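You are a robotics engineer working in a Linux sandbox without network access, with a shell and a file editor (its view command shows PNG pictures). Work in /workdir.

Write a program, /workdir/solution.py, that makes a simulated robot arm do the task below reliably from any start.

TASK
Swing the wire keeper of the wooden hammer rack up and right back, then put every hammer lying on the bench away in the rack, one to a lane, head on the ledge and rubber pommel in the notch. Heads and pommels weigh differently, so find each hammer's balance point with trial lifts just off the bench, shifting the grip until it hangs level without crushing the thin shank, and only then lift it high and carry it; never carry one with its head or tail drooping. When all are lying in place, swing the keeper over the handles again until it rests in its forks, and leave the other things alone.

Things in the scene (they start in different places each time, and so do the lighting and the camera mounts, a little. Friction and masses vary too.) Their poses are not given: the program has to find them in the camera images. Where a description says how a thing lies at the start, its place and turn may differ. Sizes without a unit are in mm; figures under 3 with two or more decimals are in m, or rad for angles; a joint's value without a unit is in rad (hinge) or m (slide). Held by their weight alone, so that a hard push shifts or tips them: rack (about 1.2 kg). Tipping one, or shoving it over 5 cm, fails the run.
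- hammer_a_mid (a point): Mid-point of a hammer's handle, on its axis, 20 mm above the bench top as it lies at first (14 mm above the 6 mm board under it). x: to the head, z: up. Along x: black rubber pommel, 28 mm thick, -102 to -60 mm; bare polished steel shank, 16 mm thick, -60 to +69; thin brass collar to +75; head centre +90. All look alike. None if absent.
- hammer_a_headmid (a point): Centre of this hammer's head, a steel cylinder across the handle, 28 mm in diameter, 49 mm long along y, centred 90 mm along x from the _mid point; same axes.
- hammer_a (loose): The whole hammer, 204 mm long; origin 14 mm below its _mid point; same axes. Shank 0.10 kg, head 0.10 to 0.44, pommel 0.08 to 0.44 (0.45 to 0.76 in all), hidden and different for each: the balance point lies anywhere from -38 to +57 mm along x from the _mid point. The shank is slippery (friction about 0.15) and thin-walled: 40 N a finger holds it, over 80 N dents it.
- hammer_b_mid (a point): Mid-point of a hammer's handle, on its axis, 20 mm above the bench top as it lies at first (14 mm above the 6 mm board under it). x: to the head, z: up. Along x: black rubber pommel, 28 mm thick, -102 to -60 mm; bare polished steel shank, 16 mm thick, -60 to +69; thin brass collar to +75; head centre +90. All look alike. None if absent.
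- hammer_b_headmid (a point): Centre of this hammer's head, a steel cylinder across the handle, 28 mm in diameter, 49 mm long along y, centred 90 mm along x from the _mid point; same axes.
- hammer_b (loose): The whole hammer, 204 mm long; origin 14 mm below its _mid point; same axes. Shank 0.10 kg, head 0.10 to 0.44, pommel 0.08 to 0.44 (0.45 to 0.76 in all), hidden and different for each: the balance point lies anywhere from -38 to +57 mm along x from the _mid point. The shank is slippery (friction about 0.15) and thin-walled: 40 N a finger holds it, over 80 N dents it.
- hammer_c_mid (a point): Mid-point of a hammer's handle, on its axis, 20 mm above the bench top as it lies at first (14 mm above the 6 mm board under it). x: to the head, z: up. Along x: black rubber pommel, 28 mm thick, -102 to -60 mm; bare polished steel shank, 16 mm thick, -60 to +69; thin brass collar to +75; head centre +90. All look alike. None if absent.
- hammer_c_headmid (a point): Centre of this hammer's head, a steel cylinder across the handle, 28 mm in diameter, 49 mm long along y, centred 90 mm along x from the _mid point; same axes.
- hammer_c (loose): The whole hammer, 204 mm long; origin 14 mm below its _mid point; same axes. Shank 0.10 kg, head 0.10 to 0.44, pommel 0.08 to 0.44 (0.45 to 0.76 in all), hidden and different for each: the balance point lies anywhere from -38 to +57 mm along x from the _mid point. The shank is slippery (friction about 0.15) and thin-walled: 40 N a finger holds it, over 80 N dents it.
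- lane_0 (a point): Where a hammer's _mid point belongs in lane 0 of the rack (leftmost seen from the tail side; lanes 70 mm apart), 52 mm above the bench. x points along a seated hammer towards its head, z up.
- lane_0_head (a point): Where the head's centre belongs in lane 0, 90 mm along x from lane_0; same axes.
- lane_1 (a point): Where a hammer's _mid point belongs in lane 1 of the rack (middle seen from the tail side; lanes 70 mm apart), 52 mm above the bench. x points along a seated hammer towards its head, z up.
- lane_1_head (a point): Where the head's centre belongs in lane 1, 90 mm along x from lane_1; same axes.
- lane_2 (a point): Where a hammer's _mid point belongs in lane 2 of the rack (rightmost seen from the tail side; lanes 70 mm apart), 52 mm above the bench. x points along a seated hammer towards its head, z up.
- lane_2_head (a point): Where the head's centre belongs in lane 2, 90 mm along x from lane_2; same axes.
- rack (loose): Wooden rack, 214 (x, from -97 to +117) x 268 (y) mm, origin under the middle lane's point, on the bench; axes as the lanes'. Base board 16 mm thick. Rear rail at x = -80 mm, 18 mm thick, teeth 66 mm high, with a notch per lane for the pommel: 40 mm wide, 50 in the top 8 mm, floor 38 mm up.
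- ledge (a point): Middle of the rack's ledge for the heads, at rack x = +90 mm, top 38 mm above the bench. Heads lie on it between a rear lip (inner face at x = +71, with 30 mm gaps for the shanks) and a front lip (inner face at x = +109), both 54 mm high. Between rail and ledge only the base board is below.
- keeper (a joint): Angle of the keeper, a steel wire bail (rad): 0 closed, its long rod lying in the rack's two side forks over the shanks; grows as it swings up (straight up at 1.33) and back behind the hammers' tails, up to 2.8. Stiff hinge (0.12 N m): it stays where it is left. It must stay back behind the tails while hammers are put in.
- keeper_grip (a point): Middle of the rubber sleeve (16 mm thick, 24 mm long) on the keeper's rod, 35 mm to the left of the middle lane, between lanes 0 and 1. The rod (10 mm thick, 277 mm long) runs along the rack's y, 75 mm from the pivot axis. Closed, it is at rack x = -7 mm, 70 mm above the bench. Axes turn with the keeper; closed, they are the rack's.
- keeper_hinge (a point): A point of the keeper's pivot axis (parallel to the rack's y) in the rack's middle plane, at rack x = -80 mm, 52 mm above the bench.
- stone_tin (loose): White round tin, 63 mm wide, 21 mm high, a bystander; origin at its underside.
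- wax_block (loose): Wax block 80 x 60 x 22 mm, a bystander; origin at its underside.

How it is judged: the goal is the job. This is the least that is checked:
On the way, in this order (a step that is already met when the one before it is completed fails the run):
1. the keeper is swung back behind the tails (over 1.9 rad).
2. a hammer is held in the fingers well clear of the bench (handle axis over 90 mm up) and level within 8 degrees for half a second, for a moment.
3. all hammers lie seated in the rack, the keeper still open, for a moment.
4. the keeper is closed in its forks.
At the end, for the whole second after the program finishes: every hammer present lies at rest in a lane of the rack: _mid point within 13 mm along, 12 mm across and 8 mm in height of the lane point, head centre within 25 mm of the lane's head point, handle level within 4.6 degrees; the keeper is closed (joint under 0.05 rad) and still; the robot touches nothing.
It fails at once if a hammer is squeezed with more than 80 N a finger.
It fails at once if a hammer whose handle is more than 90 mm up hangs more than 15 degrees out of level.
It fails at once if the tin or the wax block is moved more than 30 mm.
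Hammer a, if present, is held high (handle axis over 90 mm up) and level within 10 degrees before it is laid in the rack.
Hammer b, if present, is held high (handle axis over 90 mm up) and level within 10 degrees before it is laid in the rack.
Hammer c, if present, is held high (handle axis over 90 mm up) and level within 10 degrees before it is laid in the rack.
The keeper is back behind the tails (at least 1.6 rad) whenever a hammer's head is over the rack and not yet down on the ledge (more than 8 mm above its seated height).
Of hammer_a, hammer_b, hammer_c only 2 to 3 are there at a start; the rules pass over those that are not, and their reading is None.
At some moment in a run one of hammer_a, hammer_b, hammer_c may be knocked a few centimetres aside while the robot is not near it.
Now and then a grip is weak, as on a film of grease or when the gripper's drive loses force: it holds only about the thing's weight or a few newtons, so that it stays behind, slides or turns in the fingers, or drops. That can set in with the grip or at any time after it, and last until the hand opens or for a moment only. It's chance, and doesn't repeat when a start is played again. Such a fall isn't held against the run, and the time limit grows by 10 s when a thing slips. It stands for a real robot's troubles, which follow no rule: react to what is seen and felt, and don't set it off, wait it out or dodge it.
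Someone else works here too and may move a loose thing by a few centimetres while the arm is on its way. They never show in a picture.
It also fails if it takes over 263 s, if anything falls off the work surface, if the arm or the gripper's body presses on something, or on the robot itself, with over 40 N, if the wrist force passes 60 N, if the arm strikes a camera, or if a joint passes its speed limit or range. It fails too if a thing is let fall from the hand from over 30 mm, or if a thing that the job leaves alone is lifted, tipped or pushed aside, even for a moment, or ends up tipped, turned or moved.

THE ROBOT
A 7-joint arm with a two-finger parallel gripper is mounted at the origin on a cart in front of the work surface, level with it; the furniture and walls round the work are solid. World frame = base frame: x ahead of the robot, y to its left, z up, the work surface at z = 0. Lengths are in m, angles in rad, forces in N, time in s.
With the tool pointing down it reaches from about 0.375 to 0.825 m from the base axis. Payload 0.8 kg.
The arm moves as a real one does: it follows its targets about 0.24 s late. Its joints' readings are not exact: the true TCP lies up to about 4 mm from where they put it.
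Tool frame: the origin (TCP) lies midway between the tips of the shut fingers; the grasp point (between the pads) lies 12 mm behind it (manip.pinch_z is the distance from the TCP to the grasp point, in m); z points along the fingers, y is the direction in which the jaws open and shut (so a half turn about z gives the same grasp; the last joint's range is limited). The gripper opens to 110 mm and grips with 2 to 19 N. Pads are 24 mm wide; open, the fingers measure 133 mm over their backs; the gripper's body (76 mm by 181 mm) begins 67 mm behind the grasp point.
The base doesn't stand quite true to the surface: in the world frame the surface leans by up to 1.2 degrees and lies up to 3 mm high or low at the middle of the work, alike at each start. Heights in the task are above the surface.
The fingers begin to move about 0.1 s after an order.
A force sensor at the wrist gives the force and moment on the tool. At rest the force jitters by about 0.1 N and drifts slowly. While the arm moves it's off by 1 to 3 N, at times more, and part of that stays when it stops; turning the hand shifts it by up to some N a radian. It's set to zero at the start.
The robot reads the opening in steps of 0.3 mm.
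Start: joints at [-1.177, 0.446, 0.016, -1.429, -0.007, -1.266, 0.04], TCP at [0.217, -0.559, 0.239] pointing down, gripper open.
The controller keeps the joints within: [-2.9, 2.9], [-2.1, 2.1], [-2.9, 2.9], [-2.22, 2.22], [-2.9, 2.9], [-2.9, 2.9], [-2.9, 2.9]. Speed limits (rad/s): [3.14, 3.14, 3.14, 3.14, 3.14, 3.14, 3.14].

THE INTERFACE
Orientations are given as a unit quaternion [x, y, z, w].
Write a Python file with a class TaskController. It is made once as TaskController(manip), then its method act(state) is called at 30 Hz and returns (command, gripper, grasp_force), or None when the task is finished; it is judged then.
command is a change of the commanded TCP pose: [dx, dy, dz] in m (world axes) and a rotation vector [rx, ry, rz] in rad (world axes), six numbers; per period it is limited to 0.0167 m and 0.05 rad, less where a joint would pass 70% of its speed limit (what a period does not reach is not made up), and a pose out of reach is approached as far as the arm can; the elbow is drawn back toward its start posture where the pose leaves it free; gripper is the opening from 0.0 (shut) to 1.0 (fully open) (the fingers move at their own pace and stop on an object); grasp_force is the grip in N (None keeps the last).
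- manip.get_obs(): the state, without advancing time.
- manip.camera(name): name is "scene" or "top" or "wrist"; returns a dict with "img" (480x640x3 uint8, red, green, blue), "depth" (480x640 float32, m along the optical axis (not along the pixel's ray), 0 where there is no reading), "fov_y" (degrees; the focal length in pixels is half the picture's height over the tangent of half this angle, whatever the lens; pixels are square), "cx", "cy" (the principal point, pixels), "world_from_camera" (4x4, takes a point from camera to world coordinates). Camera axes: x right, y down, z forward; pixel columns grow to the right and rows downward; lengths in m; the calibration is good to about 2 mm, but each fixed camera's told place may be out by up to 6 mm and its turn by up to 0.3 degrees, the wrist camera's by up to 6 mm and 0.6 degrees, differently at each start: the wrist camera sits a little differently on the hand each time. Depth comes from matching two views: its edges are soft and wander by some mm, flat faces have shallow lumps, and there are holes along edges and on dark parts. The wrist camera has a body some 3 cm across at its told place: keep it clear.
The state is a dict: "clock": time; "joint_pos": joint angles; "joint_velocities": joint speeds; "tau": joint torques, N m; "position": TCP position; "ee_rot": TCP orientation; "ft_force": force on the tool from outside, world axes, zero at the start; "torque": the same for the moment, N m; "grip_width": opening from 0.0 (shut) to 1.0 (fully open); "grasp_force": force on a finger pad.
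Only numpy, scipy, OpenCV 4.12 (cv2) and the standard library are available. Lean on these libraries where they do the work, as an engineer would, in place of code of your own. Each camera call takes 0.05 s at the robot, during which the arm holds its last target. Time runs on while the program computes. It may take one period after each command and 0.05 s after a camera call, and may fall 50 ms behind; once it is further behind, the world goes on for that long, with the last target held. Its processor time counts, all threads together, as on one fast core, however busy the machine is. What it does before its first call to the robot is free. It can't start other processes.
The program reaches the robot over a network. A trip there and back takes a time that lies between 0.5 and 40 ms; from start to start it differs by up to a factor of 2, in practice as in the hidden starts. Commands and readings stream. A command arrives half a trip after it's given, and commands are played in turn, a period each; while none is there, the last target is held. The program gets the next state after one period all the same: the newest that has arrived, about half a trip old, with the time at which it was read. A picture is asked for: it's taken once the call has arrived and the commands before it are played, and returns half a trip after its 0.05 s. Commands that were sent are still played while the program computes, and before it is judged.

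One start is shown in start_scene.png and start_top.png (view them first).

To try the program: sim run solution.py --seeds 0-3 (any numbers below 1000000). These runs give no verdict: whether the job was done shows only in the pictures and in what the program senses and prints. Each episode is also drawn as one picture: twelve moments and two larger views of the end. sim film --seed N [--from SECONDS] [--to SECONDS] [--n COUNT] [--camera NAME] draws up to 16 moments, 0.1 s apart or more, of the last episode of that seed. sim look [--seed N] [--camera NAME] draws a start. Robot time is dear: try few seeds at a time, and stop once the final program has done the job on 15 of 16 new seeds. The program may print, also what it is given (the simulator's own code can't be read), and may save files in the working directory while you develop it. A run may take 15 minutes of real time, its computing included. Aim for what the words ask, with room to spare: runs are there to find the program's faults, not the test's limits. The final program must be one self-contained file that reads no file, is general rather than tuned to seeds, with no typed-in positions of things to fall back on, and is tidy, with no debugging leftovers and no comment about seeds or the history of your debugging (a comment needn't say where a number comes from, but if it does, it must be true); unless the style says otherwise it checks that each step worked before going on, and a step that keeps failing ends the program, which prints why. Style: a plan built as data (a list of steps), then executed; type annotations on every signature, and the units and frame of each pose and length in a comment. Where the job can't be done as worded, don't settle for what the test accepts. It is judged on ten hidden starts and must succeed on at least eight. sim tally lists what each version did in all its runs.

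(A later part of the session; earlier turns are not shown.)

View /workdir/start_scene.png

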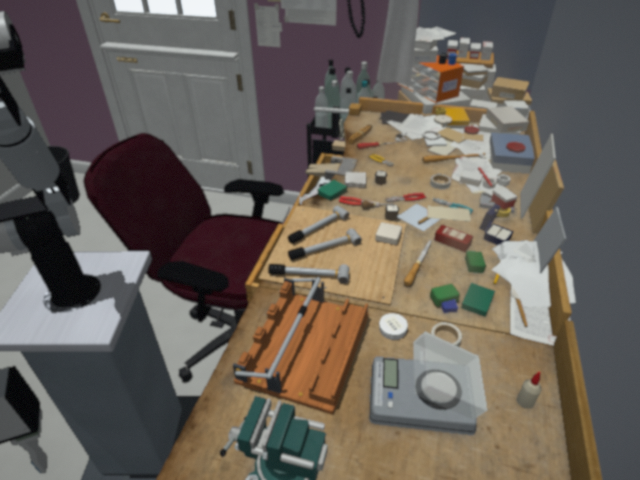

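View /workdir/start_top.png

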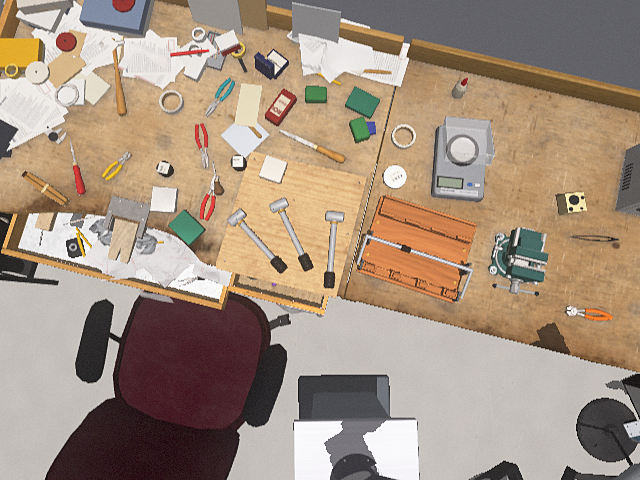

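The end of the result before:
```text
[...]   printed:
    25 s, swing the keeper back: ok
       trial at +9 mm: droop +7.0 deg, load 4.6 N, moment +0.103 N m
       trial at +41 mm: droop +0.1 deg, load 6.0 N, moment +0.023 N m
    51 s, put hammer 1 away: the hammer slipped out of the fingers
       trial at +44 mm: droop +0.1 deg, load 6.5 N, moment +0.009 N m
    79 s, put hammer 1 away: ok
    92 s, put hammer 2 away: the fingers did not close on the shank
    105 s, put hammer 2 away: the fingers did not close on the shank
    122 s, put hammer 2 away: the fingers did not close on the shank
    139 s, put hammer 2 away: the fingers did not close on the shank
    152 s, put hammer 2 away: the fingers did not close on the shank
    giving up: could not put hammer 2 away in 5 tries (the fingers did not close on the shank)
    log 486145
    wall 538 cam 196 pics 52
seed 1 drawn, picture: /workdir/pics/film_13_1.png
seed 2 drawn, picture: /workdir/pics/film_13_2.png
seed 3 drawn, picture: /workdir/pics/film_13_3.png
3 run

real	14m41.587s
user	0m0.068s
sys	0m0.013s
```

```bash
cd /workdir/dev; cat logs/486145/ev.txt | cut -c1-200; cat > t.py <<'E'
import pickle,sys,numpy as np
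np.set_printoptions(suppress=True,linewidth=200)
L=pickle.load(open(f'logs/{sys.argv[1]}/log.pkl','rb'));a,b,n=float(sys.argv[2]),float(sys.argv[3]),int(sys.argv[4])
for l in [l for l in L if a<=l['t']<=b][::n]:
    print(f"{l['t']:.2f}",l['tag'][-24:],(l['tgt'][:3]*1e3).round().astype(int),((l['p']-l['tgt'])[:3]*1e3).round(1),l['w'][:3].round(1),(l['w'][3:]*1e3).round().astype(int),round(l['width']*1e3,1),round(l['gf'],1))
E
python3 t.py 486145 11.5 22 8; python3 t.py 486145 42 48 5
```

View /workdir/pics/film_13_3.png

```text
   0.3 measure_wrist_mount calibrate pic 1 [-0.4  0.9 -1. ]
   0.3 find_rack first_look pic 2 [542.4, -181.2, -2.1, -23.4, 0.0, 0.0]
   0.3 find_hammers first_look pic 2 [[617.8, 240.0, 16.4, 33.1, 1.2, 1.2], [589.7, 131.1, 14.9, 23.3, -0.3, -4.1]]
   4.6 find_rack survey pic 3 [542.0, -168.5, 3.3, -24.2, 0.0, 0.0]
   4.6 find_keeper survey pic 3 0.309
   4.6 find_hammers survey pic 3 []
   4.6 find_hammers add_from_top_view pic 4 [[616.9, 239.7, 14.3, 32.8, 1.3, 3.0], [592.6, 129.7, 15.2, 21.3, -0.1, 20.9]]
   8.7 find_rack grip_sleeve pic 5 [541.5, -171.7, 2.6, -24.2, 0.0, 0.0]
   8.7 find_keeper grip_sleeve pic 5 0.31
  10.7 find_sleeve grip_sleeve pic 6 [0.8 0.5 0.1]
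  24.7 find_rack survey pic 7 [542.3, -168.2, 3.0, -24.1, 0.0, 0.0]
  24.7 find_keeper survey pic 7 2.658
  24.7 find_hammers survey pic 7 []
  24.7 find_hammers add_from_top_view pic 8 [[580.8, 152.3, 16.8, 23.0, 0.0, 6.5], [617.6, 239.7, 14.6, 32.1, 1.1, 9.4]]
  24.7 PRINT 25 s, swing the keeper back: ok
  28.3 find_hammers approach pic 9 [[612.7, 246.0, 23.0, 32.3, 0.3, -0.1], [572.8, 159.0, 23.0, 22.2, 0.3, 0.4]]
  30.6 track_hammer relocate pic 10 ([614.1, 245.3, 22.6, 32.2, 0.2, 0.1], 'hand', [-7.5, -1.2, -30.4, -0.1, 0.2, 0.1])
  34.7 track_hammer look_in_hand pic 11 ([614.3, 244.8, 33.4, 32.7, 7.1, 0.5], 'hand', [-9.5, -0.2, 10.0, 0.5, 7.2, 0.5])
  34.7 PRINT    trial at +9 mm: droop +7.0 deg, load 4.6 N, moment +0.103 N m
  36.4 track_hammer relocate pic 12 ([615.1, 245.1, 22.7, 32.0, 0.3, 0.4], 'hand', [-9.1, -0.6, 9.1, -0.2, 0.5, 0.4])
  40.3 track_hammer look_in_hand pic 13 ([615.4, 245.0, 32.9, 32.3, 0.5, 0.4], 'hand', [-41.2, -0.3, 9.8, 0.3, 0.6, 0.4])
  40.3 PRINT    trial at +41 mm: droop +0.1 deg, load 6.0 N, moment +0.023 N m
  42.1 track_hammer relocate pic 14 ([615.3, 245.4, 23.0, 31.8, 0.4, 0.2], 'hand', [-41.5, 0.3, 9.5, -0.3, 0.5, 0.2])
  51.0 find_rack survey pic 15 [542.5, -168.3, 3.2, -24.2, 0.0, 0.0]
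  51.0 find_keeper survey pic 15 2.657
  51.0 find_hammers survey pic 15 [[383.2, -137.0, 63.8, -121.7, 1.6, 33.4]]
  51.0 find_hammers add_from_top_view pic 16 [[578.8, 154.1, 16.1, 21.8, 0.2, -8.5], [602.1, 287.3, 13.0, 35.0, 0.1, -18.0]]
  51.0 PRINT 51 s, put hammer 1 away: the hammer slipped out of the fingers
  54.7 find_hammers approach pic 17 [[597.5, 294.1, 21.9, 33.2, 1.3, -10.2], [572.6, 158.5, 22.6, 21.7, 0.4, -0.7]]
  56.6 track_hammer relocate pic 18 ([598.6, 293.7, 21.7, 33.0, 1.3, -9.9], 'hand', [-44.1, -0.4, -30.0, -0.2, 1.4, -9.8])
  60.6 track_hammer look_in_hand pic 19 ([599.7, 293.8, 32.2, 32.9, 1.4, -10.3], 'hand', [-43.9, -0.2, 10.7, -0.1, 1.4, -10.3])
  60.6 PRINT    trial at +44 mm: droop +0.1 deg, load 6.5 N, moment +0.009 N m
  61.9 track_hammer look_in_hand pic 20 ([599.7, 293.6, 60.4, 32.7, -0.1, -10.2], 'hand', [-44.0, 0.1, 10.7, -0.3, 1.4, -10.2])
  63.5 track_hammer look_in_hand pic 21 ([599.5, 293.8, 118.4, 33.2, -0.1, -10.1], 'hand', [-44.0, -0.3, 10.6, 0.0, 1.3, -10.1])
  68.3 track_hammer look_in_hand pic 22 ([571.5, -104.6, 118.8, -24.3, -0.1, -10.2], 'hand', [-44.0, 0.0, 10.6, -0.1, 1.3, -10.2])
  68.3 find_rack carry pic 22 [541.9, -169.4, 2.4, -24.1, 0.0, 0.0]
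  70.2 track_hammer look_in_hand pic 23 ([570.2, -106.1, 90.4, -24.0, -0.0, -10.4], 'hand', [-44.0, -0.3, 10.7, -0.0, 1.3, -10.4])
  70.2 find_rack lay_down pic 23 [543.3, -166.2, 2.4, -24.3, 0.0, 0.0]
  71.7 track_hammer look_in_hand pic 24 ([572.1, -101.5, 90.8, -24.1, -0.0, -10.2], 'hand', [-43.9, -0.2, 10.6, 0.0, 1.4, -10.2])
  71.7 find_rack lay_down pic 24 [541.4, -169.5, 2.4, -24.4, 0.0, 0.0]
  73.0 track_hammer look_in_hand pic 25 ([570.5, -106.0, 91.0, -24.5, -0.2, -10.2], 'hand', [-43.9, -0.2, 10.5, -0.1, 1.2, -10.2])
  73.0 find_rack lay_down pic 25 [542.7, -166.5, 2.4, -24.4, 0.0, 0.0]
  78.9 find_rack survey pic 26 [541.9, -169.0, 3.0, -24.3, 0.0, 0.0]
  78.9 find_keeper survey pic 26 2.659
  78.9 find_hammers survey pic 26 [[570.2, -104.5, 55.2, -24.3, 0.3, 0.8], [385.8, -140.6, 66.6, -109.9, 3.5, 215.9]]
  78.9 find_hammers add_from_top_view pic 27 [[571.0, -112.6, 46.3, -24.3, 1.3, 0.2], [576.8, 151.1, 15.1, 22.1, 0.0, 2.9]]
  78.9 PRINT 79 s, put hammer 1 away: ok
  82.5 find_hammers approach pic 28 [[390.9, -143.3, 65.0, -108.2, 1.5, -2.9]]
  84.4 track_hammer relocate pic 29 ([388.7, -141.8, 68.8, -112.1, 0.6, 13.1], 'hand', [-10.6, -2.9, -26.9, -3.9, 0.7, 13.0])
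  92.1 find_rack survey pic 30 [542.2, -168.2, 3.1, -24.0, 0.0, 0.0]
  92.1 find_keeper survey pic 30 2.657
  92.1 find_hammers survey pic 30 [[570.4, -104.1, 55.3, -24.3, 0.3, -0.3], [386.3, -137.0, 71.5, -117.2, -4.3, -113.9]]
  92.1 find_hammers add_from_top_view pic 31 [[577.9, 152.1, 15.8, 23.0, -0.7, -15.8], [569.2, -113.4, 45.0, -23.4, -0.8, -7.1]]
  92.1 PRINT 92 s, put hammer 2 away: the fingers did not close on the shank
  96.1 find_hammers approach pic 32 [[389.1, -143.5, 66.5, -107.9, 2.6, -4.8]]
  98.1 track_hammer relocate pic 33 ([387.9, -141.6, 68.9, -111.2, 0.5, 18.1], 'hand', [-9.6, -2.1, -28.6, -3.3, -2.0, 18.3])
 105.0 find_rack survey pic 34 [542.0, -168.5, 3.1, -24.1, 0.0, 0.0]
 105.0 find_keeper survey pic 34 2.659
 105.0 find_hammers survey pic 34 [[570.3, -104.0, 55.2, -24.2, 0.3, 0.3], [385.1, -143.9, 69.7, -109.3, 1.9, 18.8]]
 105.0 find_hammers add_from_top_view pic 35 [[570.7, -112.5, 45.9, -24.8, 0.2, 2.3], [579.0, 153.1, 15.4, 22.1, 0.9, -6.3]]
 105.0 PRINT 105 s, put hammer 2 away: the fingers did not close on the shank
 108.6 find_hammers approach pic 36 [[389.7, -149.9, 62.5, -107.5, 3.0, -12.4]]
 110.6 track_hammer relocate pic 37 (None, 'hand', None)
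 113.0 find_hammers approach pic 38 [[388.8, -141.4, 68.8, -108.2, 1.0, 5.1]]
 114.9 track_hammer relocate pic 39 ([388.3, -141.0, 68.8, -111.8, 0.4, 16.9], 'hand', [-10.2, -0.9, -30.7, -3.6, 0.5, 16.9])
 122.1 find_rack survey pic 40 [541.8, -168.5, 3.1, -24.2, 0.0, 0.0]
 122.1 find_keeper survey pic 40 2.656
 122.1 find_hammers survey pic 40 [[570.4, -104.0, 55.3, -24.1, 0.3, 0.3], [378.1, -134.7, 77.0, -121.9, -8.1, -16.0]]
 122.1 find_hammers add_from_top_view pic 41 [[570.3, -113.5, 45.8, -23.9, 0.2, -11.8], [579.5, 153.4, 15.8, 23.4, -0.2, -3.4]]
 122.1 PRINT 122 s, put hammer 2 away: the fingers did not close on the shank
 126.1 find_hammers approach pic 42 [[390.6, -145.6, 63.2, -107.0, 3.4, 8.1]]
 128.1 track_hammer relocate pic 43 (None, 'hand', None)
 130.4 find_hammers approach pic 44 [[388.9, -140.6, 68.0, -111.3, -0.6, 5.0]]
 132.3 track_hammer relocate pic 45 ([388.9, -140.9, 68.7, -112.9, 0.4, 17.1], 'hand', [-9.5, -0.3, -30.3, -1.7, 0.5, 17.1])
 139.5 find_rack survey pic 46 [542.0, -168.7, 3.1, -24.1, 0.0, 0.0]
 139.5 find_keeper survey pic 46 2.658
 139.5 find_hammers survey pic 46 [[570.1, -104.4, 55.3, -24.1, 0.3, 0.7], [388.7, -134.9, 69.6, -109.2, 2.1, 35.3]]
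 139.5 find_hammers add_from_top_view pic 47 [[570.7, -112.2, 46.2, -23.7, 0.7, -0.3], [579.6, 152.6, 16.2, 21.2, -0.4, 7.0]]
 139.5 PRINT 139 s, put hammer 2 away: the fingers did not close on the shank
 143.1 find_hammers approach pic 48 [[387.2, -144.8, 68.2, -106.4, 4.6, -7.9]]
 145.2 track_hammer relocate pic 49 ([387.8, -142.0, 69.0, -110.4, 0.7, 15.9], 'hand', [-9.4, -0.5, -30.2, -4.0, -3.8, 16.2])
 152.2 find_rack survey pic 50 [541.6, -169.1, 3.0, -24.0, 0.0, 0.0]
 152.2 find_keeper survey pic 50 2.656
 152.2 find_hammers survey pic 50 [[570.4, -104.2, 55.3, -24.1, 0.3, 1.1], [382.8, -136.5, 69.7, -122.3, -2.6, -32.8]]
 152.2 find_hammers add_from_top_view pic 51 [[570.7, -113.7, 46.0, -24.1, 0.8, -6.9], [577.5, 151.4, 15.0, 23.1, 0.0, -3.3]]
 152.2 PRINT 152 s, put hammer 2 away: the fingers did not close on the shank
 152.2 PRINT giving up: could not put hammer 2 away in 5 tries (the fingers did not close on the shank)
11.51 ip_sleeve/go/move/follow [ 542 -133   87] [ 2.3 -1.  18. ] [-0.2  0.  -0.2] [8 4 5] 40.1 0.0
11.78 ip_sleeve/go/move/follow [ 542 -133   79] [ 0.3 -0.5  9.9] [-0.4 -0.3 -0.3] [22  5 -1] 40.1 0.0
12.04 er/grip_sleeve/go/settle [ 542 -133   79] [ 0.1 -0.4  2.2] [-0.3 -0.1 -0.3] [20 12 -1] 40.1 0.0
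12.31 er/grip_sleeve/go/settle [ 542 -133   79] [ 0.  -0.4  1. ] [-0.2 -0.1 -0.1] [30 -9 12] 40.1 0.0
12.57 er/grip_sleeve/go/settle [ 542 -133   79] [-0.5 -0.3  0.5] [-0.2 -0.1 -0. ] [24  5 -1] 40.1 0.0
12.84 _keeper/grip_sleeve/jaws [ 542 -133   79] [-0.9 -0.2  0.1] [-0.3 -0.  -0.1] [21  7  0] 40.1 0.0
13.11 _keeper/grip_sleeve/jaws [ 542 -133   79] [-1.3 -0.1 -0.1] [-0.3 -0.2 -0.2] [ 13   7 -13] 25.6 0.0
13.38 eper/swing_keeper/follow [ 542 -133   79] [-0.2 -0.6  0.1] [ 1.9 -1.2 -1.7] [-182 -373  -13] 15.9 6.0
13.64 eper/swing_keeper/follow [ 541 -133   81] [ 0.5 -0.9 -1.1] [ 1.8 -1.3 -2.3] [-221 -393  -17] 15.9 6.0
13.91 eper/swing_keeper/follow [ 539 -132   83] [ 2.1 -1.6 -3.6] [ 2.9 -2.  -1.5] [-354 -599   -9] 15.9 6.0
14.18 eper/swing_keeper/follow [ 536 -131   88] [ 3.2 -2.1 -4.3] [-1.6 -1.3 -4.7] [-188  218  -27] 15.9 6.0
14.44 eper/swing_keeper/follow [ 532 -128   93] [ 4.8 -2.8 -4.4] [-1.3 -1.7 -4.7] [-285  161  -19] 15.9 6.0
14.71 eper/swing_keeper/follow [ 526 -126   98] [ 6.9 -3.8 -4.4] [-0.6 -2.4 -3.8] [-428   -2  -29] 15.9 6.0
14.97 eper/swing_keeper/follow [ 518 -122  104] [ 9.1 -4.8 -4. ] [ 0.9 -3.7 -1.9] [-638 -267  -37] 15.9 6.0
15.24 eper/swing_keeper/follow [ 509 -118  109] [11.4 -5.9 -2.9] [ 2.2 -5.   1.2] [-870 -544  -42] 15.9 6.0
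15.51 eper/swing_keeper/follow [ 499 -114  113] [13.6 -7.  -1. ] [ 3.2 -5.2  2.6] [-940 -616  -59] 15.9 6.0
15.78 eper/swing_keeper/follow [ 488 -109  115] [14.9 -7.   1.2] [ 3.  -4.4  3.7] [-792 -598  -25] 15.9 6.0
16.04 eper/swing_keeper/follow [ 476 -104  115] [13.9 -6.4  2.1] [ 1.1 -4.3  4.2] [-693 -379   -8] 15.9 6.0
16.31 eper/swing_keeper/follow [464 -98 113] [12.1 -5.7  2.6] [ 1.1 -3.7  2.5] [-636 -262   -3] 15.9 6.0
16.57 eper/swing_keeper/follow [454 -93 109] [11.4 -4.9  4.7] [ 1.1 -2.8  1.8] [-479 -281  -34] 15.9 6.0
16.84 eper/swing_keeper/follow [444 -89 102] [10.5 -4.3  6.9] [ 1.6 -1.5  1.3] [-305 -322  -19] 15.9 6.0
17.11 eper/swing_keeper/follow [436 -85  95] [ 9.  -3.6  8.2] [ 1.8 -1.   1.7] [-171 -362  -21] 15.9 6.0
17.38 eper/swing_keeper/follow [430 -83  87] [ 7.3 -3.   8.8] [ 1.8 -0.7  1.2] [ -65 -386  -12] 15.9 6.0
17.64 eper/swing_keeper/follow [425 -80  80] [ 5.6 -2.5  9.4] [ 1.6 -0.2  1.3] [ -21 -374  -22] 15.9 6.0
17.91 eper/swing_keeper/follow [421 -79  73] [ 4.4 -2.   9.7] [ 1.3 -0.   1.2] [   4 -409  -27] 15.9 6.0
18.18 eper/swing_keeper/follow [419 -78  67] [ 2.7 -1.5  7.3] [ 2.  -0.4  1.3] [  -9 -400  -18] 15.9 6.0
18.44 eper/swing_keeper/follow [418 -77  63] [ 1.6 -1.1  5.5] [ 1.4 -0.1  1.4] [ -47 -403  -15] 15.9 6.0
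18.71 eper/swing_keeper/follow [417 -77  60] [ 0.8 -0.9  3.7] [ 1.5 -0.3  1.2] [ -73 -400    1] 15.9 6.0
18.98 eper/swing_keeper/settle [417 -77  60] [ 0.2 -0.6  1.8] [ 1.4 -0.7  1.5] [-114 -377  -21] 15.9 6.0
19.24 eper/swing_keeper/settle [417 -77  60] [ 0.  -0.5  0.9] [ 1.3 -0.9  1.6] [-159 -358  -25] 15.9 6.0
19.51 keeper/swing_keeper/jaws [417 -78  60] [-1.2  0.3 -0.5] [-0.1 -0.4 -0.3] [11  3  1] 25.6 0.0
19.77 keeper/swing_keeper/jaws [417 -78  60] [-1.7  0.  -0.4] [-0.1 -0.3 -0.1] [  2   3 -10] 39.8 0.0
20.04 swing_keeper/move/follow [417 -78  85] [ -3.4   0.1 -24.6] [-0.5 -0.1 -0.7] [17 22  1] 40.1 0.0
20.31 survey/move/follow [417 -78 102] [ -0.8   0.  -19.2] [-0.8  0.2 -0.5] [ 8 -9  8] 40.1 0.0
20.57 survey/move/follow [417 -78 128] [ -0.3  -0.2 -24.7] [-0.2 -0.4 -0.6] [0 2 5] 40.1 0.0
20.84 survey/go/move/follow [419 -79 132] [-0.8  0.9 -6.7] [-0.1 -0.3  0.2] [22 -4 -7] 42.4 0.0
21.11 survey/go/move/follow [425 -85 138] [-6.1  4.9 -6.6] [-0.5  0.1 -0.4] [32  8 -5] 77.6 0.0
21.38 survey/go/move/follow [436 -94 150] [-10.4   8.9  -9. ] [-0.7 -0.1 -0.2] [12 14  9] 108.9 0.0
21.64 survey/go/move/follow [ 450 -107  165] [-14.3  12.3 -12.9] [-0.3  0.2 -0.3] [19  5 16] 110.1 0.0
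21.91 survey/go/move/follow [ 466 -122  183] [-16.7  15.3 -15.6] [-0.2  0.4 -0.6] [12 -1 10] 110.1 0.0
42.02 find_balance/jaws [650 267  12] [0.4 0.1 1.1] [-0.3  0.   0.1] [10 -4  2] 30.7 0.0
42.27 rial_lift/go/move/follow [652 268  13] [-1.3 -0.9  1. ] [-0.2 -0.2  0.1] [12 -9 -9] 31.0 0.0
42.43 nce/trial_lift/go/settle [654 269  13] [-3.  -1.9  0.8] [0.1 0.1 0.2] [ 16 -28  -2] 31.0 0.0
42.60 nce/trial_lift/go/settle [654 269  13] [-2.4 -1.9 -0.1] [-0.4 -0.1 -0.1] [ 19 -12  12] 31.0 0.0
42.77 nce/trial_lift/go/settle [654 269  13] [-0.6 -1.3  0.5] [-0.1 -0.  -0. ] [ 12 -14 -11] 31.0 0.0
42.93 nce/trial_lift/go/settle [654 269  13] [-0.  -1.1  0.6] [-0.4 -0.  -0. ] [ 11 -14   4] 31.0 0.0
43.10 _balance/trial_lift/wait [654 269  13] [ 0.2 -1.   0.7] [-0.2 -0.  -0.3] [ 6 -1 11] 31.0 0.0
43.27 _balance/trial_lift/wait [654 269  13] [ 0.3 -1.   0.8] [-0.3 -0.1 -0. ] [ 8  8 -2] 31.0 0.0
43.43 _balance/trial_lift/jaws [654 269  13] [ 0.3 -1.   0.8] [-0.3 -0.  -0.3] [13  6  8] 31.0 0.0
43.60 _balance/trial_lift/jaws [654 269  13] [ 0.  -0.6  0.7] [-3.1  4.9  1.2] [880 560  23] 16.8 2.5
43.77 rial_lift/go/move/follow [654 269  13] [ 0.  -0.5  0.5] [-0.6  0.5 -0.2] [128  58   5] 15.6 19.0
43.93 rial_lift/go/move/follow [654 269  16] [-0.  -0.5 -2.2] [-0.8  0.4 -0.1] [109  85  22] 15.6 13.4
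44.10 rial_lift/go/move/follow [654 269  20] [-0.3 -0.7 -6.1] [-0.   0.5 -1.2] [116 -59  17] 15.6 13.4
44.27 rial_lift/go/move/follow [654 269  22] [-1.  -1.2 -8. ] [ 0.  -0.  -1.7] [  9 -35  13] 15.6 13.4
44.43 nce/trial_lift/go/settle [654 269  23] [-0.8 -1.  -3.8] [-0.9  0.8  0.1] [202 159  13] 15.6 13.4
44.60 nce/trial_lift/go/settle [654 269  23] [3.6 1.4 5. ] [-1.2  1.   6.2] [262 212 -20] 2.6 3.4
44.77 nce/trial_lift/go/settle [654 269  23] [3.7 1.4 5.4] [-0.8  1.4  7.3] [306 111  13] 0.6 3.9
44.93 _balance/trial_lift/wait [654 269  23] [3.6 1.4 5.4] [-0.8  1.4  7.1] [304 101   7] 0.6 3.9
45.10 _balance/trial_lift/wait [654 269  23] [3.6 1.4 5.4] [-0.8  1.4  7.1] [303 101  17] 0.6 3.9
45.27 let_go/settle [657 270  28] [-0.  0. -0.] [-0.8  1.4  7.1] [310 111  14] 0.6 3.9
45.43 let_go/settle [657 270  28] [-0.8 -0.8  0.9] [-0.4  0.1 -0.3] [19  3  2] 0.6 0.0
45.60 let_go/settle [657 270  28] [-0.1  0.1  2.6] [-0.4 -0.   0. ] [13 -3  3] 0.6 0.0
45.77 let_go/settle [657 270  28] [-0.2  0.4  1.7] [-0.1 -0.2 -0. ] [22 -9 -1] 0.6 0.0
45.93 let_go/settle [657 270  28] [-0.  -0.2  1. ] [-0.1 -0.  -0. ] [ 11 -21  -1] 0.6 0.0
46.10 let_go/jaws [657 270  28] [ 0.1 -0.4  0.8] [-0.2 -0.1 -0.1] [21 -3  7] 0.6 0.0
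46.27 let_go/jaws [657 270  28] [ 0.1 -0.4  0.8] [-0.2 -0.2 -0.1] [17 -2 -3] 2.8 0.0
46.43 let_go/jaws [657 270  28] [ 0.1 -0.4  0.7] [-0.1 -0.1 -0.1] [16  2 15] 23.9 0.0
46.60 let_go/jaws [657 270  28] [ 0.1 -0.4  0.8] [-0.1 -0.1 -0.2] [ 1 -6  3] 30.7 0.0
46.77 survey/move/follow [657 270  36] [ 0.1 -0.4 -6.7] [-0.1 -0.1  0.1] [18 13 -6] 31.0 0.0
46.93 survey/move/follow [657 270  62] [ -0.7  -0.8 -32.6] [ 0.  -0.1 -0.3] [ 25 -14   1] 31.0 0.0
47.10 survey/move/follow [657 270  96] [ -1.1  -1.  -52.5] [-0.2 -0.2 -0.8] [ 8 -2 10] 31.0 0.0
47.27 survey/move/follow [657 270 123] [  0.5  -0.7 -48.2] [ 0.1 -0.2  0.4] [ 8 -9  7] 31.0 0.0
47.43 survey/go/move/follow [657 270 130] [  1.2  -0.3 -25.6] [-0.3  0.5 -0.3] [-5 -7  2] 31.0 0.0
47.60 survey/go/move/follow [655 264 132] [ 2.7  5.8 -8.6] [-0.3 -0.2 -0.1] [ 16 -15 -17] 33.3 0.0
47.77 survey/go/move/follow [651 250 136] [ 5.9 18.5 -5.7] [-0.   0.1 -0.6] [13  2 -6] 54.6 0.0
47.93 survey/go/move/follow [645 228 141] [10.  34.3 -6.1] [ 0.5  0.8 -0.2] [ 40 -15   2] 78.2 0.0
```

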